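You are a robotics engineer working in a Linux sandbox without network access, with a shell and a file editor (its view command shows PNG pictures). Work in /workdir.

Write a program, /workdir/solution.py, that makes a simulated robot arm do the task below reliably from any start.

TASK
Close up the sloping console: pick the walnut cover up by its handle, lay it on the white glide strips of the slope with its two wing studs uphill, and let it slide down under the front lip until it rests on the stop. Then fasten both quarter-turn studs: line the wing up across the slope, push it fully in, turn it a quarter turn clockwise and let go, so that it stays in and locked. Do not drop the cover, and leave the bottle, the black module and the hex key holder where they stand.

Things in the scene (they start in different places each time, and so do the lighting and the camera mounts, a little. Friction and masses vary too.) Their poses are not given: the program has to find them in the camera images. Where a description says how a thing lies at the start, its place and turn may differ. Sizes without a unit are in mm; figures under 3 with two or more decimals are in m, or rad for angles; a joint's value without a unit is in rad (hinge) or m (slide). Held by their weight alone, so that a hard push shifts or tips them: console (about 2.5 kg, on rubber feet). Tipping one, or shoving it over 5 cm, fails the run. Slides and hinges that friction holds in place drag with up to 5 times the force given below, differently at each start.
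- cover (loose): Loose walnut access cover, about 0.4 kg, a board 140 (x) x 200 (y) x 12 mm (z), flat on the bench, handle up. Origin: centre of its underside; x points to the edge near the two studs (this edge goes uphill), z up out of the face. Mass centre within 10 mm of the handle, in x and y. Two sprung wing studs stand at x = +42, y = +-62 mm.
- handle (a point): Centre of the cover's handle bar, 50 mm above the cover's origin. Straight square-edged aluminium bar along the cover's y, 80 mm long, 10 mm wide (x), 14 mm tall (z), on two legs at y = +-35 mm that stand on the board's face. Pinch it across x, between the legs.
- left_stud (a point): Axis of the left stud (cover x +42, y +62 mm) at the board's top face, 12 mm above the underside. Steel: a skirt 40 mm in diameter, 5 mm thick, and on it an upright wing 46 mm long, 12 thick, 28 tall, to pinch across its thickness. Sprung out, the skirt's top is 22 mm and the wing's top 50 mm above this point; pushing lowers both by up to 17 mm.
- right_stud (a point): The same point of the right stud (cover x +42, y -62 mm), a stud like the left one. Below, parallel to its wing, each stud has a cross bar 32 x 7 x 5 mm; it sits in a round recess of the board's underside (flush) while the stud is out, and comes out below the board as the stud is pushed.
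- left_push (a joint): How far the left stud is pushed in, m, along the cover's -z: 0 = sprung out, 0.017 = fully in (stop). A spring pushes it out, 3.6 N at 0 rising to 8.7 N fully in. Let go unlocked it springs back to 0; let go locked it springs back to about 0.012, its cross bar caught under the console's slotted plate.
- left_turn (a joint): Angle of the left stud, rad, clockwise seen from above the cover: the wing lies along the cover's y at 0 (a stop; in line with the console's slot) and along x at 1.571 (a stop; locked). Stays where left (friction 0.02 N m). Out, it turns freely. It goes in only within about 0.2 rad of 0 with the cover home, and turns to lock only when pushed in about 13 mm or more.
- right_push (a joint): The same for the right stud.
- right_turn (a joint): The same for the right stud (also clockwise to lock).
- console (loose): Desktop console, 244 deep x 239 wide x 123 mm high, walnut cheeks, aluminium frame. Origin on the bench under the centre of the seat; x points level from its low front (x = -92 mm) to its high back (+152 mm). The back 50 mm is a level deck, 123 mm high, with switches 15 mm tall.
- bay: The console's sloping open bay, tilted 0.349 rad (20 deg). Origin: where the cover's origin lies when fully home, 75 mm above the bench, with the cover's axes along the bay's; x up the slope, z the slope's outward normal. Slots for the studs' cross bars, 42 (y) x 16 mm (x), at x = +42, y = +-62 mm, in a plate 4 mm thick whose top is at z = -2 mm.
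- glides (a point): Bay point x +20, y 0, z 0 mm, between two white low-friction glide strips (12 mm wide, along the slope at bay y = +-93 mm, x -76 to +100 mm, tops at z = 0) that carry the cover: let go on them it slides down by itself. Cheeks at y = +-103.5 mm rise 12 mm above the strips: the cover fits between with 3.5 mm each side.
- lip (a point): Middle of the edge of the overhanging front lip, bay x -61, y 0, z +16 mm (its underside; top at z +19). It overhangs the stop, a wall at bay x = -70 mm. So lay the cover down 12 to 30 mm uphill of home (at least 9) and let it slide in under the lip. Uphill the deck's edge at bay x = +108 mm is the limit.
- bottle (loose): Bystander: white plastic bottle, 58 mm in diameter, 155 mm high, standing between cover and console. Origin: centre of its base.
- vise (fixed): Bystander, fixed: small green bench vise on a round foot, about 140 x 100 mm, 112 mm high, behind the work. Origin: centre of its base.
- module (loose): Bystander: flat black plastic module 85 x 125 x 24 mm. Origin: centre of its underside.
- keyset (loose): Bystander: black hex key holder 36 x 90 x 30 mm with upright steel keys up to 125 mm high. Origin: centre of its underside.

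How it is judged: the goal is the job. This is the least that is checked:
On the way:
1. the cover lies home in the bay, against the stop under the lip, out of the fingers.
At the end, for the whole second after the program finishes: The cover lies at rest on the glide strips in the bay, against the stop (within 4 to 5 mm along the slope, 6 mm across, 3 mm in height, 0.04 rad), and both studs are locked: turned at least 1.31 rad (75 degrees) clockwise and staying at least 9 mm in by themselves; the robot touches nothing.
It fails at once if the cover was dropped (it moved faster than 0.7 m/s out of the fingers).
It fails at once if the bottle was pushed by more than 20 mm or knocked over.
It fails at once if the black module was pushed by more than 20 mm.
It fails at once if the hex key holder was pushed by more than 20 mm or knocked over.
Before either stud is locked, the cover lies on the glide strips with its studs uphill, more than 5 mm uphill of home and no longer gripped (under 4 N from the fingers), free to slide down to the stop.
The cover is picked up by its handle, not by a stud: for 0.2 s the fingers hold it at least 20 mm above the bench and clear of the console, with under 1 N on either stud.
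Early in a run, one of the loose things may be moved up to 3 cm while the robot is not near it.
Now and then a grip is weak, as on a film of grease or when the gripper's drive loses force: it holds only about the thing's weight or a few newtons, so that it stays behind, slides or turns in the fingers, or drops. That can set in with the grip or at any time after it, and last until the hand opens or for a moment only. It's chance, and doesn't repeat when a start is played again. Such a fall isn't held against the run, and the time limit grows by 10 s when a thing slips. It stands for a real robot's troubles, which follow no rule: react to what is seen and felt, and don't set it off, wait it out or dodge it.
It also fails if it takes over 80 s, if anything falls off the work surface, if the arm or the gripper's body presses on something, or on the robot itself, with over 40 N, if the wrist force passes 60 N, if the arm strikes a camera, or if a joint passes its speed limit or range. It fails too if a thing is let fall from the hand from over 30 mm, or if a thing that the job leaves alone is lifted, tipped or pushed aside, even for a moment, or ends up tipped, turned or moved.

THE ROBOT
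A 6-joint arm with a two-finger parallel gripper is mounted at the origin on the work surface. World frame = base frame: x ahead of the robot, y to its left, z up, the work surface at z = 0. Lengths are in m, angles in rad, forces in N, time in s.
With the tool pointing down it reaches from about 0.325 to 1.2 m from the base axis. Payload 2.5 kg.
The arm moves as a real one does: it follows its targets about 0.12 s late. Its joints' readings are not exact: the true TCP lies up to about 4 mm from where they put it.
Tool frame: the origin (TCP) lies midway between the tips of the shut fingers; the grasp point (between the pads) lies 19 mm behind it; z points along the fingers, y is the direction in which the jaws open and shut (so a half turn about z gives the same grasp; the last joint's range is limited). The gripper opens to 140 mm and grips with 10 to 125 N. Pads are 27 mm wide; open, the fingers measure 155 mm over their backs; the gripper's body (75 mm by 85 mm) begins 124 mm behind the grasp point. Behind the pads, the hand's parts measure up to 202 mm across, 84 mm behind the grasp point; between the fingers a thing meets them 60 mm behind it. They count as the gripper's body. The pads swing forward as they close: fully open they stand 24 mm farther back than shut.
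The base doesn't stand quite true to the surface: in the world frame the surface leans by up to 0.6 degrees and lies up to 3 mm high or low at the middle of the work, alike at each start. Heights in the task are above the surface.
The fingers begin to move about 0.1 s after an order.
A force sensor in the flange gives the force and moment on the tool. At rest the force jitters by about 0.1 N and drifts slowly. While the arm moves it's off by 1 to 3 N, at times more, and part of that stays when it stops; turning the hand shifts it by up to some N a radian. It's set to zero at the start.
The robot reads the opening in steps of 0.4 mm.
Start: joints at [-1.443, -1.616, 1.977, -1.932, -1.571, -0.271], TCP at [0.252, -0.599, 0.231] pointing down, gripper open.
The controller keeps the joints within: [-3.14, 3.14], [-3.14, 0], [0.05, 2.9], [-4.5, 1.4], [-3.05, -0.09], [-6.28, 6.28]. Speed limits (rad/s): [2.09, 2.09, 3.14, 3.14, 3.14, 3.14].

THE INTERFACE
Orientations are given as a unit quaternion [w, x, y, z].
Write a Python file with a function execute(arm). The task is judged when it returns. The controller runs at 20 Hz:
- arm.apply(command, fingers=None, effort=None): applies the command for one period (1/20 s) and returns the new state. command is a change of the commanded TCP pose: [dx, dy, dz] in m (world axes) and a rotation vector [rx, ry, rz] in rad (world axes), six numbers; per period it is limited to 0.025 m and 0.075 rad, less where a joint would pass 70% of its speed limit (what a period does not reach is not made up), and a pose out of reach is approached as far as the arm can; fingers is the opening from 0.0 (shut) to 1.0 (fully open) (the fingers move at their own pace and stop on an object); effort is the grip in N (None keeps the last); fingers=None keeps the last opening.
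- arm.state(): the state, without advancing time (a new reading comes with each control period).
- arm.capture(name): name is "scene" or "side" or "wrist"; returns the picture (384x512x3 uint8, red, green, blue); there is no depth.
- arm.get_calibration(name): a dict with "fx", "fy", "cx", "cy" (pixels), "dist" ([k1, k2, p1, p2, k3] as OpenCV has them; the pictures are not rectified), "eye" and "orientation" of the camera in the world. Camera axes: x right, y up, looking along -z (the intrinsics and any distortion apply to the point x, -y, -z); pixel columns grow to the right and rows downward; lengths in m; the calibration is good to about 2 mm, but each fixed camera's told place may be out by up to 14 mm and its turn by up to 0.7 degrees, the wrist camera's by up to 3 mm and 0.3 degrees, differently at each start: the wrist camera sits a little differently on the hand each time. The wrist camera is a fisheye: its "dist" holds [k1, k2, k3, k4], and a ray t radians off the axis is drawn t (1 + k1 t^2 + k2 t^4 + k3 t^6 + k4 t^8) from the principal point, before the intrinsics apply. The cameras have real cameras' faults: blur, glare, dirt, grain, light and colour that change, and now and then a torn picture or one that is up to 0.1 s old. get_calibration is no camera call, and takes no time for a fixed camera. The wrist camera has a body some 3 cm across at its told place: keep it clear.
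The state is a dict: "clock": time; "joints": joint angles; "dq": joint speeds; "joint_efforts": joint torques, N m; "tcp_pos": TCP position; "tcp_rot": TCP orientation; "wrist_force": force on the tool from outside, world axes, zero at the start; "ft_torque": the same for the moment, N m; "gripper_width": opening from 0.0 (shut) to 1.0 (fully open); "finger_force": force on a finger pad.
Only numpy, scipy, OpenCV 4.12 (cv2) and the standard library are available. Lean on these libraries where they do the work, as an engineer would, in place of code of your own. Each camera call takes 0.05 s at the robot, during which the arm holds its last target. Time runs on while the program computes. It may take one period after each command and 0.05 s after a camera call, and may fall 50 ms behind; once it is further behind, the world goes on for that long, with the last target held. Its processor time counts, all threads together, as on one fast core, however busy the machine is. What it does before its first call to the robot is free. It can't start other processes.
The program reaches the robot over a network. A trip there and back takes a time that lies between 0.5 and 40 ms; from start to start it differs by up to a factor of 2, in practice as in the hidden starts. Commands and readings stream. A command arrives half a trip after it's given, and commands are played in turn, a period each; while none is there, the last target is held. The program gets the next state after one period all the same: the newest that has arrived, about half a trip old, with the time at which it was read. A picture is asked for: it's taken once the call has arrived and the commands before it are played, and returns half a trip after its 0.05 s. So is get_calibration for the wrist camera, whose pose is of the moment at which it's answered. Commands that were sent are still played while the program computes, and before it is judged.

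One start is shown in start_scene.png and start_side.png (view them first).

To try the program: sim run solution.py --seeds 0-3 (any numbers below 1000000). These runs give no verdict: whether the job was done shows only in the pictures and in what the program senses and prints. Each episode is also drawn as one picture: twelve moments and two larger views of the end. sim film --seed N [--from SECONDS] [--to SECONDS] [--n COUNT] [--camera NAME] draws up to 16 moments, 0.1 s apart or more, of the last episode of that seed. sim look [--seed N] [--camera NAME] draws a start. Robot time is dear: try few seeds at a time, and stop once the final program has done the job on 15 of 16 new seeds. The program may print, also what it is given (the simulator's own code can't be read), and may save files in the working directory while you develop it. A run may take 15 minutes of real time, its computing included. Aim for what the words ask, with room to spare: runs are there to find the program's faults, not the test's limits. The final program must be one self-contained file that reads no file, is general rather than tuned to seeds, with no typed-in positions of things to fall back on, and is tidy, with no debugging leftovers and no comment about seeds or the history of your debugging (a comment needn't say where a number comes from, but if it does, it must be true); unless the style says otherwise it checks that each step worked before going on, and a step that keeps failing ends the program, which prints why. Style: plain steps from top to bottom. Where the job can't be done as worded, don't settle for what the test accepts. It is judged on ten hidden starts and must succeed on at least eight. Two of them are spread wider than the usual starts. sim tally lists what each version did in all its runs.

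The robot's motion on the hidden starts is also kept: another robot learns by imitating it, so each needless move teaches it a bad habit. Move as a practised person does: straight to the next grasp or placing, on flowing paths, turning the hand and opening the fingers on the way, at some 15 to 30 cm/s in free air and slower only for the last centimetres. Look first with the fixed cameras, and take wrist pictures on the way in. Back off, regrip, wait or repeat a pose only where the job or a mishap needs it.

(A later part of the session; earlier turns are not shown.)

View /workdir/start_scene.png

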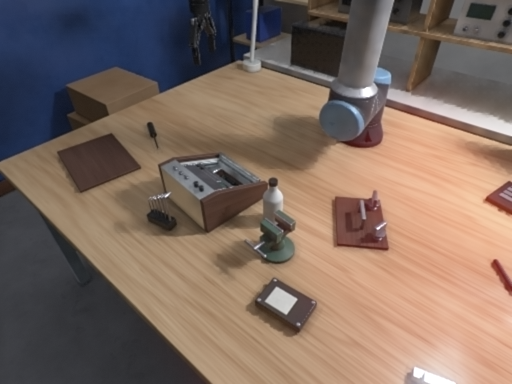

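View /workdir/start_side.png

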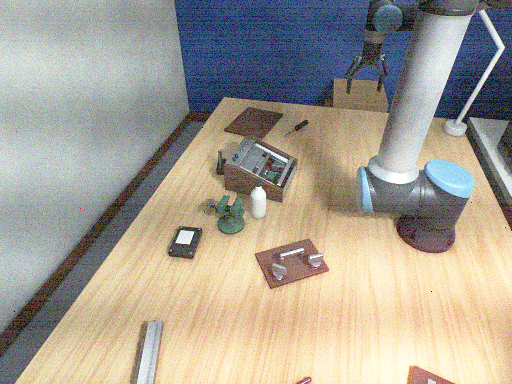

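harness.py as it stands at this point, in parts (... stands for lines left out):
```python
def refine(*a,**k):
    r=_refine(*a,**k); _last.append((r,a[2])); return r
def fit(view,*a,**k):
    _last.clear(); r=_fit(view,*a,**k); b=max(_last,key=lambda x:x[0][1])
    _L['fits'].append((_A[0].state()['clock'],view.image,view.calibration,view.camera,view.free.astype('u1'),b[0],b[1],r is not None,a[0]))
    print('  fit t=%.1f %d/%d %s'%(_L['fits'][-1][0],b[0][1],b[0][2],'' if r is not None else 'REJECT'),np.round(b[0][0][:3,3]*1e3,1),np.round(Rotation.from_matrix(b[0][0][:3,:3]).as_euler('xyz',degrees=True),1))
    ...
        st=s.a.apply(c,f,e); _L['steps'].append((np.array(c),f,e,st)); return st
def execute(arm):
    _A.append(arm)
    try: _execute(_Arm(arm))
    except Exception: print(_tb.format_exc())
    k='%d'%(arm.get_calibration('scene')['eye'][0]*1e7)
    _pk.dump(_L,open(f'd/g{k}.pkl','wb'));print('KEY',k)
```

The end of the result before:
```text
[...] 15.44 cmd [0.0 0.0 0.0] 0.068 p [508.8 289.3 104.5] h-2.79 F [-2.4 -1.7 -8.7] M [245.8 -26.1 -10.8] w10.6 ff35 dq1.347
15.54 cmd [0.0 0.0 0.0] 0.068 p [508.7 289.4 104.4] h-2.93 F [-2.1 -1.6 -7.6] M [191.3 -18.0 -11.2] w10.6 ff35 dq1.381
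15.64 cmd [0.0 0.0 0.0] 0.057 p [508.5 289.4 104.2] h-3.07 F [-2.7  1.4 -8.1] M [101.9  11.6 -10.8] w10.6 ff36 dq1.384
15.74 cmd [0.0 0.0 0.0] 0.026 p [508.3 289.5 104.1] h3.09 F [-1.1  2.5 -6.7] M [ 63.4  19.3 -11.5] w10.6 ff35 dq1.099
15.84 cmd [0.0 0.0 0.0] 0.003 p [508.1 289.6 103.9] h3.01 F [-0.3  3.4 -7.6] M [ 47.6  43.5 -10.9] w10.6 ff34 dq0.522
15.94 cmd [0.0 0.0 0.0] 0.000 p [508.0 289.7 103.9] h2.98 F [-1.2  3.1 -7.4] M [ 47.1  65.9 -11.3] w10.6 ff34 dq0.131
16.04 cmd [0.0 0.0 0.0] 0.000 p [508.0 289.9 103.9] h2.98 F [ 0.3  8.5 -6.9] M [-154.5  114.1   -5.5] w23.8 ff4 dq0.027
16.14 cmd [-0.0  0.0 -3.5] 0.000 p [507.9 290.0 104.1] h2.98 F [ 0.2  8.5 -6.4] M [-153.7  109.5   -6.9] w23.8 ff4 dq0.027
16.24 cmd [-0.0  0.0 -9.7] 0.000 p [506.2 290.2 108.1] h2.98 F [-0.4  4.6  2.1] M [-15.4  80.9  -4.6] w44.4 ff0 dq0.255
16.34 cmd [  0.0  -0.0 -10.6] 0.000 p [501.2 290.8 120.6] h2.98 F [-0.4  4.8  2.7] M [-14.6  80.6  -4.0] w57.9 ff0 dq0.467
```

```bash
cd /workdir; python3 - <<'E'
s=open('solution.py').read()
def rep(a,b):
    global s
    assert s.count(a)==1,a
    s=s.replace(a,b)
def between(a,b,new):
    global s
    i=s.index(a);j=s.index(b,i) if b else len(s)
    s=s[:i]+new+s[j:]
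between('HANDLE_GRIP, WING_GRIP','STUDS = ','''HANDLE_GRIP, WING_GRIP = 60, 30
HANDLE_WIDTH, WING_WIDTH = 10 * MM, 12 * MM
HANDLE_TIPS = 22 * MM       # fingertips above the cover's underside when holding the handle
WING_TIPS = 36.5 * MM       # the same when holding a wing: just above the skirt
HOVER_TIPS = 86 * MM        # the same when looking from just above the wings
TRAVEL_TIPS = 200 * MM      # fingertips, or the held cover, above everything on the bench
LAY_UPHILL = 20 * MM
STUD_TRAVEL, STUD_CAUGHT = 17 * MM, 12 * MM
STOP_MARGIN = 0.04          # a wing is turned to this short of its stops
''')
between('def skirt_edges(','def edges_in_picture(','''def skirt_edges(stud, push=0.0):
    """The bright rim of a stud's skirt, in the cover's frame."""
    angles = np.linspace(0, 2 * np.pi, 30, endpoint=False)
    out = np.stack([np.cos(angles), np.sin(angles), 0 * angles], 1)
    points = stud + 19.7 * MM * out + (0, 0, 33.7 * MM - push)
    return np.stack([points, points + np.cross((0, 0, MM), out), points + MM * out], 1)


def cover_edges(eye, pushes=(0.0, 0.0), seated=False):
    """The cover's edges as seen from the eye. In the bay only the board's uphill edge stands out."""
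    edges = [skirt_edges(stud, push) for stud, push in zip(STUDS.values(), pushes)]
    for s in (-1, 1):
        edges += [edge((4.5 * s, -38, 57), (4.5 * s, 38, 57), (s, 0, 0)),       # handle
                  edge((-4, 39.5 * s, 57), (4, 39.5 * s, 57), (0, s, 0), 2.5)]
        if s > 0 or not seated:
            z = 0 if s * eye[0] > 70 * MM else 12
            edges.append(edge((70 * s, -97, z), (70 * s, 97, z), (-s, 0, 0)))
        if not seated:
            z = 0 if s * eye[1] > 100 * MM else 12
            edges.append(edge((-67, 100 * s, z), (67, 100 * s, z), (0, -s, 0)))
    return np.vstack(edges)


''')
between('def fit(','def turned(','''def fit(view, guesses, model, shifts, spread, keep=4, share=0.45, reaches=(6, 4, 3, 3), loyalty=1.0):
    """Try every guess at every shift, refine the most promising, and return the best pose.

    `model(eye)` gives the edges. The first guess is also refined unshifted, and another pose must
    beat it by the factor `loyalty`. Returns None if under `share` of the edges in sight are found.
    """
    smooth = cv2.GaussianBlur(np.log(view.grey + 15), (0, 0), 2)
    fall = [-cv2.Sobel(smooth, cv2.CV_32F, dx, 1 - dx) * view.free / 8 for dx in (1, 0)]
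    candidates = []
    for guess in guesses:
        edges = model(view.eye_in(guess))[::3]
        normals = edges_in_picture(view, guess, edges)[2]
        pixels = view.project(transform(guess, edges[:, 0]) + (shifts @ guess[:3, :3].T)[:, None])
        du, dv = sample(fall[0], pixels), sample(fall[1], pixels)
        scores = ((du * normals[:, 0] + dv * normals[:, 1]) / (np.sqrt(du * du + dv * dv) + 0.03)).sum(1)
        candidates.append((scores.max(), guess @ pose(shifts[scores.argmax()])))
    candidates.sort(key=lambda candidate: -candidate[0])
    starts = [guesses[0]] + [start for _, start in candidates[:keep]]
    fits = [refine(view, start, model(view.eye_in(start)), spread, reaches) for start in starts]
    best = max(fits, key=lambda result: result[1])
    frame, agreeing, in_sight = best if best[1] > loyalty * fits[0][1] else fits[0]
    return frame if agreeing > max(24, share * in_sight) else None


''')
rep('reaches=(6, 4, 3, 3)):\n    """Fit the pose','reaches):\n    """Fit the pose')
rep('''        edges = skirt_edges(view.eye_in(cover), stud, push)
        return refine(view, cover, edges, [''','''        return refine(view, cover, skirt_edges(stud, push), [''')
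rep('''def hand(side''','''def distance(a, b):
    return norm(a[:3, 3] - b[:3, 3])


def hand(side''')
between('def rounded(','def azimuth(','')
between('class Robot:','    @property','''class Robot:
    """Smooth motions, the gripper and the wrist camera."""

    SPEED, NEAR_SPEED, CREEP_SPEED, TURN_SPEED = 0.3, 0.05, 0.007, 1.4

    def __init__(self, arm):
        self.arm = arm
        self.state = arm.state()
        self.target = self.tool
        self.lens = arm.get_calibration("wrist")
        self.mount = inv(self.tool) @ told_pose(self.lens)

''')
rep('''class View:''','''def told_pose(calibration):
    """A camera's pose with x right, y down and z ahead."""
    return pose_from_quat(calibration["eye"], calibration["orientation"]) @ np.diag([1, -1, -1, 1])


class View:''')
between('        if camera is None:','        self.free = np.ones','''        self.camera = told_pose(calibration) if camera is None else camera
''')
between('    def move(','    def resistance(','''    def move(self, goal, via=(), spin=None, turn_span=(0, 1), speed=SPEED, slow_over=0.0, opening=None, stop=None):
        """Flow past the via points to the goal, turning the hand over the given part of the path
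        and slowing down for the last `slow_over` metres. Returns False if `stop()` cut it short."""
        start = self.target
        corners = np.array([start[:3, 3], *via, goal[:3, 3]])
        marks = np.r_[0, np.cumsum(norm(np.diff(corners, axis=0), axis=1) + 1e-7)]
        along = np.linspace(0, marks[-1], 400)
        if spin is None:
            spin = wrap(heading(goal) - heading(start))
        tilt = rotvec(inv(start) @ pose(rotvec=(0, 0, -spin)) @ goal)
        share = np.interp(along / marks[-1], turn_span, (0, 1))
        path = np.stack([np.interp(along, marks, axis) for axis in corners.T] + [share], 1)

        # Run at the limit of whichever is slower, travel or turn; a filter adds ramps and rounds corners.
        speeds = np.interp(marks[-1] - along[1:], [slow_over, slow_over + 0.02],
                           [self.NEAR_SPEED if slow_over else speed, speed])
        angles = np.diff(share) * norm(start[:3, :3] @ tilt + (0, 0, spin))
        clock = np.r_[0, np.cumsum(np.maximum(along[1] / speeds, angles / self.TURN_SPEED))]
        ticks = np.linspace(0, clock[-1], int(np.ceil(clock[-1] / PERIOD)) + 1)
        ramp = np.hanning(int(np.clip(36 * speed, 6, 11)))[1:-1]
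        strides = [np.convolve(np.diff(np.interp(ticks, clock, axis)), ramp / ramp.sum()) for axis in path.T]
        for *position, k in path[0] + np.cumsum(strides, 1).T:
            target = pose(rotvec=(0, 0, k * spin)) @ start @ pose(rotvec=k * tilt)
            target[:3, 3] = position
            self.step(target, opening)
            if stop is not None and stop():
                self.yield_to_contact()
                return False
        return True

    def yield_to_contact(self, ease=0.0):
        """Take the target back to where the lagging arm is, and by `ease` more, so it does not push on."""
        ahead = (inv(self.tool) @ self.target)[2, 3]
        self.step(self.target @ pose((0, 0, -np.clip(ahead, 0, 0.02) - ease)))

    def press(self, reach, stop, brisk=(), ease=0.0):
        """Creep up to `reach` along the fingers until `stop()`, faster between the `brisk` depths.

        Returns how deep the fingers were when it came, or None.
        """
        start, depth = self.target, 0.0
        while depth < reach:
            boost = np.clip(min(depth - brisk[0], brisk[1] - depth) / (2 * MM), 0, 1) if brisk else 0
            depth += self.CREEP_SPEED * (1 + 3 * boost) * PERIOD
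            self.step(start @ pose((0, 0, depth)))
            if stop():
                reached = (inv(start) @ self.tool)[2, 3]
                self.yield_to_contact(ease)
                return reached
        return None

''')
between('    def press(self, distance','    def holds(','')
between('    def settle(','    def set_fingers(','''    def settle(self):
        """Wait until the arm has come to rest."""
        for _ in range(10):
            if abs(self.state["dq"]).max() < 0.02 and distance(self.tool, self.target) < 0.5 * MM:
                return
            self.step()
        if distance(self.tool, self.target) > 2 * MM:      # the controller has clipped a command
            self.target = self.tool

''')
between('def survey(',None,'''def survey(arm):
    """Rough poses of the bay and the cover from the fixed cameras, and whether the cover stood out."""
    for _ in range(TRIES):
        views = [View(arm.capture(name), arm.get_calibration(name)) for name in ("scene", "side")]
        maps = [material_maps(view) for view in views]
        console, console_score = search_bench(views, maps, console_marks(), np.radians(np.arange(-70, 71, 5)))
        cover, cover_score = search_bench(views, maps, cover_marks(), np.radians(np.arange(-180, 180, 7.5)),
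                                          away_from=transform(console, (0.03, 0, 0)))
        if console_score > 1.4:
            return console @ BAY, cover, cover_score > 1.3
    raise Failure("the fixed cameras do not show the console")


def camera_side(robot, frame):
    """The side of the cover or bay, +1 or -1, that the wrist camera is on."""
    return 1 if robot.target[:3, 0] @ frame[:3, 1] > 0 else -1


def overhead(robot, goal, height):
    """Via points that lead to the goal at no less than this height, and not too close to the base."""
    up, over = (np.r_[T[:2, 3], max(height, T[2, 3])] for T in (robot.target, goal))
    middle = (up + over) / 2
    lack = min(0.42, norm(up[:2]), norm(over[:2])) - norm(middle[:2])
    outwards = [middle + lack * np.r_[middle[:2], 0] / norm(middle[:2])] if lack > 0.02 else []
    return [up, *outwards, over]


def search_from_above(robot, places, bay):
    """Look down on each place for a cover that lies anyhow on the bench or the console, face up."""
    for place in places:
        above = pose((*place[:2], 0.25), (0, 0, heading(robot.target))) @ pose(rotvec=(np.pi, 0, 0))
        robot.move(above, overhead(robot, above, TRAVEL_TIPS), opening=FULL_OPENING)
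        robot.set_fingers(FULL_OPENING)
        view = robot.look()
        supports = [pose((*place[:2], 0))]
        if norm(place[:2] - bay[:2, 3]) < 0.25:
            supports.append(bay @ pose((0, 0, 8 * MM)))
        guesses = [guess for support in supports for guess in turned(support, (0, 0, 1), range(0, 360, 6))]
        cover = fit(view, guesses, cover_edges, square(150, 6), [0.02, 0.02, 0.03, 0.2, 0.2, 0.1],
                    keep=30, reaches=(16, 12, 8, 6, 4, 3, 3))
        if cover is not None and cover[2, 2] > np.cos(0.65):
            return cover
    raise Failure("the cover is not to be seen lying face up")


def look_at_cover(robot, cover, bay):
    """Go just above the cover, from the side that needs the least turning, and fit its exact pose.

    Two pictures in a row must agree, as the cover may be on the move. Returns None if none do.
    """
    def plan(side):
        above = cover @ hand(side, HOVER_TIPS)
        joint = robot.state["joints"][5]
        spin, at_cover = plan_spin(robot.target, above, joint)
        at_bay = plan_spin(above, bay @ hand(side, 0), at_cover)[1]
        return abs(at_cover - joint) + abs(at_bay - at_cover), above, spin

    _, above, spin = min(map(plan, (1, -1)), key=lambda option: option[0])
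    robot.move(above, overhead(robot, above, TRAVEL_TIPS)[1:], spin, turn_span=(0, 0.9), opening=CLEAR_OPENING)
    lean = 0.003 if cover[2, 2] > 0.999 else 0.05
    spread = [0.01, 0.01, 0.005, lean, lean, 0.05]
    guesses = turned(cover, (0, 0, 1), np.add.outer([0, 180], sorted(range(-15, 16, 3), key=abs)).ravel())
    for _ in range(TRIES):
        first = fit(robot.look(), guesses, cover_edges, square(56), spread)
        if first is not None:
            second = fit(robot.look(), [first], cover_edges, square(8, 2), spread, keep=1, loyalty=1.1)
            if second is not None and distance(first, second) < 1.5 * MM:
                return second
    return None


def grip_handle(robot, cover):
    """Come down on the handle and pinch it; returns whether it is held firmly."""
    goal = cover @ hand(camera_side(robot, cover), HANDLE_TIPS)
    resistance = robot.resistance()
    if not robot.move(goal, [transform(cover, (0, 0, HOVER_TIPS - 8 * MM))], turn_span=(0, 0.4), speed=0.14,
                      opening=44 * MM, stop=lambda: resistance() > 10):
        return False
    robot.set_fingers(0, HANDLE_GRIP)
    return robot.holds(HANDLE_WIDTH) and robot.state["finger_force"] > HANDLE_GRIP / 3


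def carry_cover(robot, cover, bay):
    """Lift the cover over the bystanders and bring it above the bay; returns whether it came along."""
    side = camera_side(robot, cover)
    # Stop a little to one side, so that the camera sees past the cover into the bay.
    goal = bay @ pose((LAY_UPHILL, -side * 0.045, 0.125)) @ hand(side, HANDLE_TIPS)
    via = overhead(robot, goal, TRAVEL_TIPS + HANDLE_TIPS)[:-1]
    rise = via[0][2] - robot.target[2, 3]
    spin = plan_spin(robot.target, goal, robot.state["joints"][5])[0]
    return robot.move(goal, via, spin, turn_span=(rise / (rise + norm(goal[:3, 3] - via[0]) + MM), 1),
                      stop=lambda: not robot.holds(HANDLE_WIDTH))


def cover_in_hand(robot, view, grasp):
    """The cover's pose in the tool frame: as it was, unless the picture shows that it has slipped."""
    held = robot.tool @ grasp
    pivot = pose((0, 0, 50 * MM))
    guesses = [g @ inv(pivot) for g in turned(held @ pivot, (1, 0, 0), sorted(range(-28, 29, 4), key=abs))]
    slides = grid([0], np.arange(-15, 16, 3), np.arange(-36, 10, 3))
    found = fit(view, guesses, cover_edges, slides, [0.001, 0.002, 0.002, 0.01, 0.001, 0.002], loyalty=1.25)
    if found is None:
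        return grasp
    change = inv(held) @ found
    slipped = norm(change[1:3, 3]) > 3 * MM or abs(rotvec(change)[0]) > 0.035
    return inv(robot.tool) @ found if slipped else grasp @ pose((0, change[1, 3], 0))


def look_at_bay(robot, bay, grasp):
    """With the cover in hand, fit the exact pose of the bay and check the grasp."""
    guesses = turned(bay, BAY[2, :3], sorted(range(-14, 15, 2), key=abs))
    for _ in range(TRIES):
        view = robot.look()
        if not robot.holds(HANDLE_WIDTH):
            return bay, grasp
        grasp = cover_in_hand(robot, view, grasp)
        view.hide_cover(robot.tool @ grasp)
        found = fit(view, guesses, lambda eye: bay_edges(), square(56) @ BAY[:3, :3],
                    [0.01, 0.01, 0.004, 0.004, 0.004, 0.05], share=0.55, loyalty=1.1)
        if found is not None:
            return found, grasp
    raise Failure("the wrist camera does not find the bay beside the held cover")


def lay_cover(robot, bay):
    """Lower the cover onto the glide strips, uphill of the lip, and let go of it.

    Returns the bay's exact pose and whether the cover was laid down rather than lost.
    """
    def holding_at(height):
        return bay @ pose((LAY_UPHILL, 0, height)) @ inv(grasp)

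    def blocked_or_lost():
        return resistance() > 8 or not robot.holds(HANDLE_WIDTH)

    bay, grasp = look_at_bay(robot, bay, inv(hand(camera_side(robot, bay), HANDLE_TIPS)))
    for _ in range(TRIES + 2):
        resistance = robot.resistance()
        if robot.holds(HANDLE_WIDTH):
            robot.move(holding_at(0.032), speed=0.18, stop=blocked_or_lost)
        aimed = holding_at(0)
        bay, grasp = look_at_bay(robot, bay, grasp)
        if not robot.holds(HANDLE_WIDTH):
            return bay, False
        if distance(aimed, holding_at(0)) > 6 * MM:        # console or cover has shifted: aim anew
            continue
        resistance = robot.resistance()
        if robot.move(holding_at(0.0035), [holding_at(0.024)[:3, 3]], turn_span=(0, 0.4), speed=self_speed,
                      stop=blocked_or_lost):
            robot.press(0.009, lambda: resistance() > 3)
        if not robot.holds(HANDLE_WIDTH):
            return bay, False
        if (inv(bay) @ robot.target @ grasp)[2, 3] > 5 * MM:   # stopped early: on a cheek, or slipped?
            bay, grasp = look_at_bay(robot, bay, grasp)
        x, y, z = (inv(bay) @ robot.target @ grasp)[:3, 3]
        if 10 * MM < x < 32 * MM and abs(y) < 4 * MM and z < 8 * MM:
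            robot.set_fingers(CLEAR_OPENING)
            return bay, True
    raise Failure("the cover does not come down on the glide strips")


def look_into_bay(robot, bay, pushes):
    """Fit the console and the cover lying in it: the view, the bay, and the cover or None."""
    for _ in range(TRIES):
        view = robot.look()
        cover = fit(view, turned(bay, (0, 0, 1), [0, -2, 2]), lambda eye: cover_edges(eye, pushes, seated=True),
                    grid(np.arange(-4, 34, 2), np.arange(-6, 7, 2), [0]), [0.005, 0.005, 0.001, 0.002, 0.002, 0.02],
                    share=0.4)
        if cover is not None:
            beside = View(view.image, view.calibration, view.camera)
            beside.free = view.free.copy()
            beside.hide_cover(cover)
            found = fit(beside, [bay], lambda eye: bay_edges(), square(6, 2), [0.002, 0.002, 0.001, 0.002, 0.002, 0.01],
                        keep=1, loyalty=1.1)
            return view, bay if found is None else found, cover
    return view, bay, None


def is_home(bay, cover):
    offset = inv(bay) @ cover
    return (abs(offset[:3, 3]) < np.array([3.5, 6, 3]) * MM).all() and abs(heading(offset)) < 0.04


def hover_over_stud(robot, bay, side, stud):
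    """Rise clear of handle and wings and go above a stud, turned so that the camera sees the board."""
    x, y, _ = transform(inv(bay), robot.target[:3, 3])
    up = transform(bay, (x, y, HOVER_TIPS + 4 * MM))
    goal = bay @ pose(stud) @ hand(side, HOVER_TIPS, 0.5)
    rise = norm(up - robot.target[:3, 3])
    robot.move(goal, [up], turn_span=(0.8 * rise / (rise + norm(goal[:3, 3] - up)), 1), speed=0.2,
               opening=CLEAR_OPENING)


def nudge_home(robot, bay, side, cover):
    """Push a cover that has stuck on the strips down to the stop, with a finger behind its handle."""
    robot.move(cover @ hand(side, 0.042), [transform(cover, (0, 0, HOVER_TIPS))], turn_span=(0, 0.5), speed=0.15)
    robot.settle()
    zero = robot.force
    robot.move(bay @ pose(((HANDLE_WIDTH - CLEAR_OPENING) / 2 + MM, 0, 0)) @ hand(side, 0.042), speed=0.02,
               stop=lambda: norm(robot.force - zero) > 8)


def install_cover(robot, bay, cover, certain):
    """Pick the cover up and lay it in the bay, until it lies home. Ends above the left stud.

    Returns the last view, the poses of bay and cover, and the side that the camera is on.
    """
    places = [] if certain else [cover[:3, 3]]
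    for _ in range(TRIES):
        if places:
            cover = search_from_above(robot, places, bay)
        exact = look_at_cover(robot, cover, bay)
        if exact is None:
            print("The cover is not where it seemed to be; searching again.")
        elif not grip_handle(robot, exact):
            print("The handle is not held firmly; gripping again.")
            robot.set_fingers(CLEAR_OPENING)
            robot.move(robot.target @ pose((0, 0, HANDLE_TIPS - HOVER_TIPS)), speed=0.2)
            cover, places = exact, []
            continue
        elif not carry_cover(robot, exact, bay):
            print("The cover slipped out of the fingers on the way.")
        else:
            side = camera_side(robot, bay)
            bay, laid = lay_cover(robot, bay)
            for _ in range(TRIES if laid else 0):
                hover_over_stud(robot, bay, side, STUDS["left"])
                view, bay, cover = look_into_bay(robot, bay, (0, 0))
                if cover is None or (inv(bay) @ cover)[2, 3] > 3 * MM:
                    break
                if is_home(bay, cover):
                    return view, bay, cover, side
                nudge_home(robot, bay, side, cover)
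            print("The cover does not lie home in the bay.")
        here = robot.target[:3, 3]
        places = [here, here - 0.12 * robot.target[:3, 0], here - 0.15 * bay[:3, 0]]
    raise Failure("the cover could not be laid into the bay")


def lock_stud(robot, view, cover, side, stud, push):
    """Pinch the wing, line it up with the slot, push it fully in, turn it a quarter and let go.

    A stud that is already caught under the plate needs no lining up. Returns whether all felt right.
    """
    def holding(height, turn):
        return cover @ pose(stud) @ hand(side, height, turn)

    angle = wing_angle(view, cover, stud, push)
    resistance = robot.resistance()
    done = robot.move(holding(WING_TIPS, angle), [holding(HOVER_TIPS - 0.015, 0)[:3, 3]], turn_span=(0, 0.5),
                      speed=0.15, slow_over=0.004, opening=30 * MM, stop=lambda: resistance() > 10)
    if done:
        robot.set_fingers(0, WING_GRIP)
        done = robot.holds(WING_WIDTH)
    if done and push == 0:
        robot.move(holding(WING_TIPS, STOP_MARGIN))
    if done:
        # Slowly where the cross bar enters the slot and where the stud meets its stop.
        depth = robot.press(STUD_TRAVEL + 4 * MM, lambda: resistance() > 13,
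                            brisk=(5 * MM, 15 * MM) if push == 0 else (), ease=0.7 * MM)
        done = depth is not None and depth > STUD_TRAVEL - push - 3.5 * MM
    if done:
        height = (inv(cover) @ robot.target)[2, 3]
        done = robot.move(holding(height, QUARTER - STOP_MARGIN), stop=lambda: robot.opening > WING_WIDTH + 8 * MM)
    robot.set_fingers(max(24 * MM, robot.opening))
    return done


def fasten_studs(robot, view, bay, cover, side):
    """Lock both studs, starting above the left one, and check them from above."""
    pushes = dict.fromkeys(STUDS, 0.0)
    loose = list(STUDS)
    for attempt in range(2 * TRIES):
        name = loose[0]
        if attempt > 0:
            hover_over_stud(robot, bay, side, STUDS[name])
            view, bay, cover = look_into_bay(robot, bay, pushes.values())
            if cover is None:
                raise Failure("the wrist camera no longer finds the cover in the bay")
        if lock_stud(robot, view, cover, side, STUDS[name], pushes[name]):
            pushes[name] = STUD_CAUGHT
            loose.remove(name)
            if loose:
                continue
        robot.move(robot.target @ pose((0, 0, (inv(bay) @ robot.target)[2, 3] - HOVER_TIPS)), speed=0.2,
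                   opening=CLEAR_OPENING)
        view, bay, cover = look_into_bay(robot, bay, pushes.values())
        if cover is None:
            raise Failure("the wrist camera no longer finds the cover in the bay")
        checked = [name] if loose else list(STUDS)
        pushes.update({n: stud_push(view, cover, STUDS[n]) for n in checked})
        failed = [n for n in checked if pushes[n] == 0 or wing_angle(view, cover, STUDS[n], pushes[n]) < 1.38]
        loose = failed + [n for n in loose if n not in checked]
        if not loose:
            return bay, cover
        for n in failed:
            print(f"The {n} stud is not locked; trying again.")
    raise Failure(f"the {loose[0]} stud does not lock")


def execute(arm):
    robot = Robot(arm)
    try:
        calibrate_wrist_camera(robot)
        bay, cover, certain = survey(arm)
        view, bay, cover, side = install_cover(robot, bay, cover, certain)
        bay, cover = fasten_studs(robot, view, bay, cover, side)
        if not is_home(bay, cover):
            raise Failure("the studs are locked, but the cover is not against the stop")
        print("Done: the cover is home and both studs are locked.")
    except Failure as failure:
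        print(f"Stopped: {failure}.")
''')
rep('speed=self_speed','speed=0.05')
open('solution.py','w').write(s)

h=open('harness.py').read()
h=h.replace("b=max(_last,key=lambda x:x[0][1])","b=max(_last,key=lambda x:(x[0][0] is r,x[0][1]))")
h=h.replace("_A=[]","""_A=[]
def _wrap(name,show):
    f=globals()[name]
    def g(*a,**k):
        r=f(*a,**k); print('>',name,'t=%.1f'%_A[0].state()['clock'],show(r,a)); return r
    globals()[name]=g
def _rel(a,b):
    if b is None: return None
    o=inv(a)@b; return (o[:3,3]*1e3).round(1),rotvec(o).round(3)
_wrap('search_bench',lambda r,a:(r[0][:2,3].round(3),round(float(np.degrees(heading(r[0])))),round(float(r[1]),2)))
_wrap('look_into_bay',lambda r,a:_rel(r[1],r[2]))
_wrap('cover_in_hand',lambda r,a:_rel(a[2],r))
_wrap('wing_angle',lambda r,a:round(r,2))
_wrap('stud_push',lambda r,a:r)
_wrap('lock_stud',lambda r,a:r)
_press=Robot.press
def _p(s,*a,**k):
    r=_press(s,*a,**k); print('> press',r and round(r*1e3,1)); return r
Robot.press=_p
""")
h=h.replace("""    try: _execute(_Arm(arm))
    except Exception: print(_tb.format_exc())
    k='%d'%(arm.get_calibration('scene')['eye'][0]*1e7)
    _pk.dump(_L,open(f'd/g{k}.pkl','wb'));print('KEY',k)""","""    k='%d'%(arm.get_calibration('scene')['eye'][0]*1e7)
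    try: _execute(_Arm(arm))
    except Exception: print(_tb.format_exc())
    finally: _pk.dump(_L,open(f'd/g{k}.pkl','wb'));print('KEY',k)""")
open('harness.py','w').write(h)
E
bash run.sh 3-6
```

```text
seed 3: stopped at 13.48 s: the force at the wrist passed 60 N (13.48 s, 1.12 s of it while the program computed)
  peaks (forces smoothed over 0.04 s; joint_speed as a share of its limit): {'wrist_N': 61.35, 'joint_speed': 0.39}
  printed:
      fit t=0.1 73/78  [ 252.  -599.5  233.2] [180.    0.  -67.1]
    > search_bench t=0.3 (array([ 0.506, -0.176]), 5, 2.07)
    > search_bench t=0.4 (array([0.562, 0.152]), 7, 1.79)
      fit t=4.2 125/148  [561.9 150.9  -4.7] [-0.1  0.1  4.8]
      fit t=4.2 123/148  [561.9 150.9  -4.6] [-0.1  0.1  4.8]
      fit t=8.2 53/99  [ 485.9 -222.8  198.2] [ -0.3 -20.    5. ]
    > cover_in_hand t=8.2 (array([ 0. , -0.2,  0. ]), array([0., 0., 0.]))
      fit t=8.3 102/108  [ 502.2 -175.8   73.8] [ -0.5 -20.    2.3]
      fit t=9.6 64/103  [ 505.9 -162.3  120.2] [ -0.2 -19.9   2.3]
    > cover_in_hand t=9.6 (array([ 0.3, 12.6, 10.6]), array([ 0.004,  0.   , -0.001]))
      fit t=9.7 70/78  [ 502.6 -175.7   73. ] [ -0.5 -19.9   2.4]
      fit t=10.5 69/108  [ 506.4 -164.2  118.7] [ -0.3 -19.9   2.4]
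    > cover_in_hand t=10.5 (array([ 0.1, 10.6,  9.9]), array([ 0.002,  0.   , -0.001]))
      fit t=10.7 80/93  [ 502.5 -175.6   73. ] [ -0.5 -19.9   2.5]
      fit t=11.6 71/112  [ 506.9 -165.9  117.2] [ -0.3 -19.9   2.4]
    > cover_in_hand t=11.6 (array([-0.1,  8.9,  8.2]), array([ 0.003,  0.   , -0.001]))
      fit t=11.7 88/102  [ 502.5 -175.6   72.9] [ -0.5 -19.9   2.5]
      fit t=12.5 63/115  [ 507.4 -172.9  116.9] [ -0.4 -19.8   2.4]
    > cover_in_hand t=12.5 (array([0. , 1.1, 0. ]), array([-0.,  0., -0.]))
      fit t=12.6 109/118  [ 502.4 -175.7   73. ] [ -0.4 -19.8   2.3]
      fit t=13.1 60/115  [ 507.3 -173.1  116.7] [ -0.3 -19.8   2.4]
    > cover_in_hand t=13.1 (array([-0.6,  1.1,  3.5]), array([ 0.002,  0.   , -0.   ]))
      fit t=13.3 110/118  [ 502.3 -175.5   73. ] [ -0.3 -19.7   2.3]
seed 4: ran (52.43 s, 1.02 s of it while the program computed)
  peaks (forces smoothed over 0.04 s; joint_speed as a share of its limit): {'wrist_N': 52.61, 'joint_speed': 0.57}
  printed:
      fit t=0.1 66/78  [ 252.1 -599.9  229.8] [-180.     0.   -67.1]
    > search_bench t=0.3 (array([0.458, 0.24 ]), -10, 2.16)
    > search_bench t=0.4 (array([ 0.522, -0.312]), 120, 1.64)
      fit t=2.8 98/140  [ 522.9 -312.7   -2.2] [-0.00e+00  1.00e-01  1.21e+02]
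      fit t=2.8 103/140  [ 522.8 -312.7   -2.2] [-0.00e+00  1.00e-01  1.21e+02]
      fit t=8.4 81/99  [441.6 288.2 198.8] [ -0.2 -19.9 -10. ]
    > cover_in_hand t=8.4 (array([ 0. , -0.1,  0. ]), array([0., 0., 0.]))
      fit t=8.5 106/111  [462.4 235.4  70.8] [  0.6 -20.  -11.9]
      fit t=9.9 62/98  [468.2 233.6 108.9] [  0.4 -19.9 -11.9]
    > cover_in_hand t=9.9 (array([ 0., -0.,  0.]), array([0., 0., 0.]))
      fit t=10.0 101/113  [462.8 235.   64.5] [ -0.7 -19.9 -12. ]
      fit t=10.7 63/98  [468.9 233.9 102.4] [ -0.8 -19.8 -11.9]
    > cover_in_hand t=10.7 (array([-0., -0.,  0.]), array([0., 0., 0.]))
      fit t=10.9 101/111  [462.8 234.9  64.4] [ -0.7 -19.8 -12. ]
    > press -1.5
      fit t=12.3 67/99  [479.1 230.8  78.2] [ -0.9 -19.9 -11.9]
    > cover_in_hand t=12.3 (array([ 0., -1.,  0.]), array([0., 0., 0.]))
      fit t=12.5 114/124  [462.2 234.5  64.4] [ -0.8 -19.8 -11.9]
      fit t=14.0 68/122  [465.3 235.2  66.5] [ -0.7 -19.8 -11.9]
      fit t=14.0 127/137  [463.  233.2  64.5] [ -0.7 -19.8 -12. ]
    > look_into_bay t=14.0 (array([2.4, 2.5, 1.3]), array([-0.   , -0.   ,  0.001]))
    > wing_angle t=14.0 0.38
    > press 12.3
    > lock_stud t=17.0 False
      fit t=17.8 70/122  [464.5 234.7  65.8] [ -0.7 -19.8 -12.1]
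      fit t=17.8 109/121  [462.  233.2  65.4] [ -0.8 -19.8 -11.7]
    > look_into_bay t=17.8 (array([ 2.2,  2. , -0.3]), array([-0.   , -0.001, -0.007]))
    > stud_push t=17.8 0.0
    The left stud is not locked; trying again.
      fit t=18.6 71/122  [464.7 235.4  67.5] [ -0.7 -19.8 -12. ]
      fit t=18.6 128/138  [462.9 233.2  64.6] [ -0.7 -19.8 -12. ]
    > look_into_bay t=18.6 (array([2.1, 2.5, 2.3]), array([-0.   , -0.001,  0.001]))
    > wing_angle t=18.7 0.04
    > press 13.4
    > lock_stud t=21.7 False
      fit t=22.5 70/122  [464.7 235.4  65.7] [ -0.6 -19.8 -12.2]
      fit t=22.5 109/121  [462.  233.3  65.4] [ -0.8 -19.7 -11.8]
    > look_into_bay t=22.5 (array([ 2.2,  2.6, -0.4]), array([-0.   , -0.001, -0.006]))
    > stud_push t=22.5 0.0
    The left stud is not locked; trying again.
      fit t=23.3 72/122  [464.9 235.6  67.1] [ -0.7 -19.8 -12. ]
      fit t=23.3 128/138  [462.9 233.2  64.7] [ -0.7 -19.7 -12. ]
    > look_into_bay t=23.3 (array([2.2, 2.8, 1.9]), array([-0.   , -0.   ,  0.001]))
    > wing_angle t=23.3 0.04
    > press 13.4
    > lock_stud t=26.3 False
      fit t=27.1 68/122  [464.8 236.4  65.9] [ -0.7 -19.8 -12. ]
      fit t=27.1 108/121  [462.  233.2  65.4] [ -0.8 -19.7 -11.8]
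    > look_into_bay t=27.1 (array([ 2.1,  3.7, -0.1]), array([-0.   , -0.001, -0.005]))
    > stud_push t=27.1 0.0
    The left stud is not locked; trying again.
      fit t=28.0 73/122  [465.  237.2  67.5] [ -0.7 -19.7 -12. ]
      fit t=28.0 128/138  [462.9 233.2  64.7] [ -0.6 -19.7 -12. ]
    > look_into_bay t=28.0 (array([2.1, 4.4, 2.3]), array([-0.   , -0.001,  0.001]))
    > wing_angle t=28.0 0.04
    > press 14.0
    > lock_stud t=32.5 True
      fit t=34.1 50/55  [466.2 239.2  65.8] [ -0.6 -19.7 -12.1]
      fit t=34.1 91/121  [463.3 235.5  64.7] [ -0.7 -19.7 -11.8]
    > look_into_bay t=34.1 (array([2.3, 4.2, 0.4]), array([-0.   , -0.   , -0.004]))
    > wing_angle t=34.1 0.38
    > press 12.2
    > lock_stud t=37.1 False
      fit t=37.9 44/67  [466.9 239.8  65.9] [ -0.5 -19.7 -12.4]
      fit t=37.9 83/92  [462.3 235.7  65.2] [ -0.7 -19.7 -11.9]
    > look_into_bay t=37.9 (array([ 3.7,  5. , -0.5]), array([ 0.   , -0.   , -0.009]))
    > stud_push t=37.9 0.0
    The right stud is not locked; trying again.
      fit t=38.7 49/55  [466.6 238.4  66.8] [ -0.8 -19.7 -11.5]
      fit t=38.7 93/118  [463.4 235.5  65.5] [ -0.7 -19.7 -12. ]
    > look_into_bay t=38.7 (array([2.8, 3.5, 0.4]), array([-0.   , -0.   ,  0.007]))
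    > wing_angle t=38.7 0.06
    > press 13.3
    > lock_stud t=41.7 False
      fit t=42.5 49/67  [467.  239.   66.9] [ -0.7 -19.7 -11.9]
      fit t=42.5 83/92  [463.1 235.6  65.5] [ -0.7 -19.7 -11.8]
    > look_into_bay t=42.5 (array([3.4, 4.2, 0.3]), array([ 0.   , -0.   , -0.002]))
    > stud_push t=42.5 0.0
    The right stud is not locked; trying again.
      fit t=43.4 49/55  [467.1 237.8  67.1] [ -1.  -19.7 -11.1]
      fit t=43.4 92/117  [464.3 235.3  66.4] [ -0.7 -19.7 -11.8]
    > look_into_bay t=43.4 (array([2.3, 3. , 0. ]), array([-0.   , -0.   ,  0.012]))
    > wing_angle t=43.4 0.06
    > press 4.8
    > lock_stud t=46.0 False
      fit t=46.8 50/67  [467.  238.8  67.5] [ -0.8 -19.7 -11.6]
      fit t=46.8 83/91  [462.7 235.5  66. ] [ -0.7 -19.7 -11.8]
    > look_into_bay t=46.8 (array([3.8, 4.1, 0.2]), array([ 0.   , -0.   ,  0.002]))
    > stud_push t=46.8 0.0
    The right stud is not locked; trying again.
      fit t=47.7 48/55  [467.5 237.8  67.7] [ -0.9 -19.7 -11.1]
      fit t=47.7 93/117  [464.2 235.3  66.7] [ -0.7 -19.7 -11.8]
    > look_into_bay t=47.7 (array([2.9, 3.1, 0.1]), array([-0.   , -0.   ,  0.011]))
    > wing_angle t=47.7 0.04
    > press 4.9
    > lock_stud t=50.3 False
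      fit t=51.0 49/67  [467.7 238.6  68. ] [ -0.8 -19.7 -11.4]
      fit t=51.0 81/91  [463.  235.5  66. ] [ -0.7 -19.7 -11.8]
    > look_into_bay t=51.0 (array([4.4, 3.9, 0.6]), array([-0.   , -0.   ,  0.007]))
    > stud_push t=51.0 0.0
    The right stud is not locked; trying again.
    Stopped: the right stud does not lock.
seed 5: ran (28.45 s, 0.61 s of it while the program computed)
  peaks (forces smoothed over 0.04 s; joint_speed as a share of its limit): {'wrist_N': 25.98, 'joint_speed': 0.51}
  printed:
      fit t=0.1 78/78  [ 252.1 -601.6  230.6] [179.9  -0.  -67.2]
    > search_bench t=0.3 (array([ 0.53, -0.32]), -5, 2.14)
    > search_bench t=0.4 (array([0.522, 0.248]), -150, 1.65)
      fit t=4.4 124/158  [543.4 239.2  -4.8] [ 1.000e-01 -1.000e-01 -1.502e+02]
      fit t=4.5 125/158  [543.4 239.1  -4.7] [   0.2   -0.2 -150.2]
      fit t=10.0 74/98  [ 503.7 -363.3  195.8] [  0.3 -19.9  -5. ]
    > cover_in_hand t=10.0 (array([ 0.7, -0.7, -3.4]), array([0.004, 0.   , 0.   ]))
      fit t=10.1 93/115  [ 525.6 -320.1   75.3] [  0.4 -20.   -6.2]
      fit t=11.4 49/99  [ 532.  -321.5  112.5] [  0.2 -19.9  -6.2]
    > cover_in_hand t=11.4 (array([ 0. , -0.8,  0. ]), array([0., 0., 0.]))
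      fit t=11.5 86/114  [ 526.5 -320.    73.5] [  0.4 -20.   -6.2]
    > press 5.4
      fit t=14.8 52/60  [ 525.9 -318.7   73.3] [  0.4 -20.   -6.4]
      fit t=14.8 77/94  [ 526.  -319.9   73. ] [  0.4 -20.   -6.3]
    > look_into_bay t=14.8 (array([-0.1,  1.1,  0.4]), array([ 0.   ,  0.   , -0.002]))
    > wing_angle t=14.8 0.68
    > press 17.3
    > lock_stud t=19.9 True
      fit t=21.6 92/117  [ 525.9 -322.7   73.3] [  0.4 -20.   -6.4]
      fit t=21.6 126/137  [ 525.6 -320.2   74.1] [  0.4 -20.1  -6.4]
    > look_into_bay t=21.6 (array([ 0.2, -2.5, -1. ]), array([ 0.001,  0.002, -0.001]))
    > wing_angle t=21.6 0.18
    > press 15.8
    > lock_stud t=26.3 True
      fit t=27.1 71/94  [ 524.5 -322.5   73.7] [  0.3 -20.   -6.2]
      fit t=27.1 131/136  [ 524.8 -319.6   74.7] [  0.3 -20.1  -6.1]
    > look_into_bay t=27.1 (array([-0.3, -2.9, -0.9]), array([-0.   ,  0.001, -0.002]))
    > stud_push t=27.1 0.012
    > stud_push t=27.1 0.012
    > wing_angle t=27.1 1.52
    > wing_angle t=27.1 1.54
    Done: the cover is home and both studs are locked.
seed 6: stopped at 11.92 s: the force at the wrist passed 60 N (11.92 s, 0.94 s of it while the program computed)
  peaks (forces smoothed over 0.04 s; joint_speed as a share of its limit): {'wrist_N': 62.46, 'joint_speed': 0.34}
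  printed:
      fit t=0.1 78/78  [ 251.3 -599.4  233.7] [-180.    0.  -67.]
    > search_bench t=0.3 (array([0.514, 0.352]), -5, 2.08)
    > search_bench t=0.4 (array([ 0.53 , -0.136]), -23, 1.58)
      fit t=3.3 110/144  [ 518.9 -144.2   -2.1] [ -0.   -0.1 -24.1]
      fit t=3.3 117/144  [ 518.8 -144.2   -2. ] [ -0.1  -0.1 -24. ]
      fit t=7.5 54/98  [486.3 309.1 198.1] [ -0.3 -19.9  -5. ]
    > cover_in_hand t=7.5 (array([0., 0., 0.]), array([0., 0., 0.]))
      fit t=7.7 88/92  [509.3 343.8  71.4] [ -0.5 -20.   -3.6]
      fit t=9.0 63/104  [514.2 357.  117.1] [ -0.4 -19.9  -3.6]
    > cover_in_hand t=9.0 (array([ 0.2, 13.3, 10.1]), array([0.003, 0.   , 0.   ]))
      fit t=9.1 68/73  [510.  344.2  69.2] [ -0.4 -20.   -3.6]
      fit t=9.9 72/110  [514.7 354.9 115.6] [ -0.5 -19.9  -3.6]
    > cover_in_hand t=9.9 (array([ 0.3, 10.9, 10.7]), array([-0.001, -0.   , -0.   ]))
      fit t=10.1 85/88  [510.  344.2  69.1] [ -0.4 -20.   -3.5]
      fit t=10.6 72/115  [515.  353.1 114.3] [ -0.8 -20.   -3.5]
    > cover_in_hand t=10.6 (array([-0.3,  8.7,  8.9]), array([-0.007,  0.   ,  0.   ]))
      fit t=10.7 93/98  [510.  344.3  68.7] [ -0.4 -20.   -3.5]
      fit t=11.6 57/114  [516.1 344.8 113.3] [ -0.6 -20.   -3.5]
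    > cover_in_hand t=11.6 (array([-0. ,  0.5,  0. ]), array([0., 0., 0.]))
      fit t=11.7 112/119  [511.5 344.7  65.3] [ -0.4 -19.9  -3.3]
seed 3 drawn, picture: /workdir/pics/film_35_3.png
seed 4 drawn, picture: /workdir/pics/film_35_4.png
seed 5 drawn, picture: /workdir/pics/film_35_5.png
seed 6 drawn, picture: /workdir/pics/film_35_6.png
4 run
```

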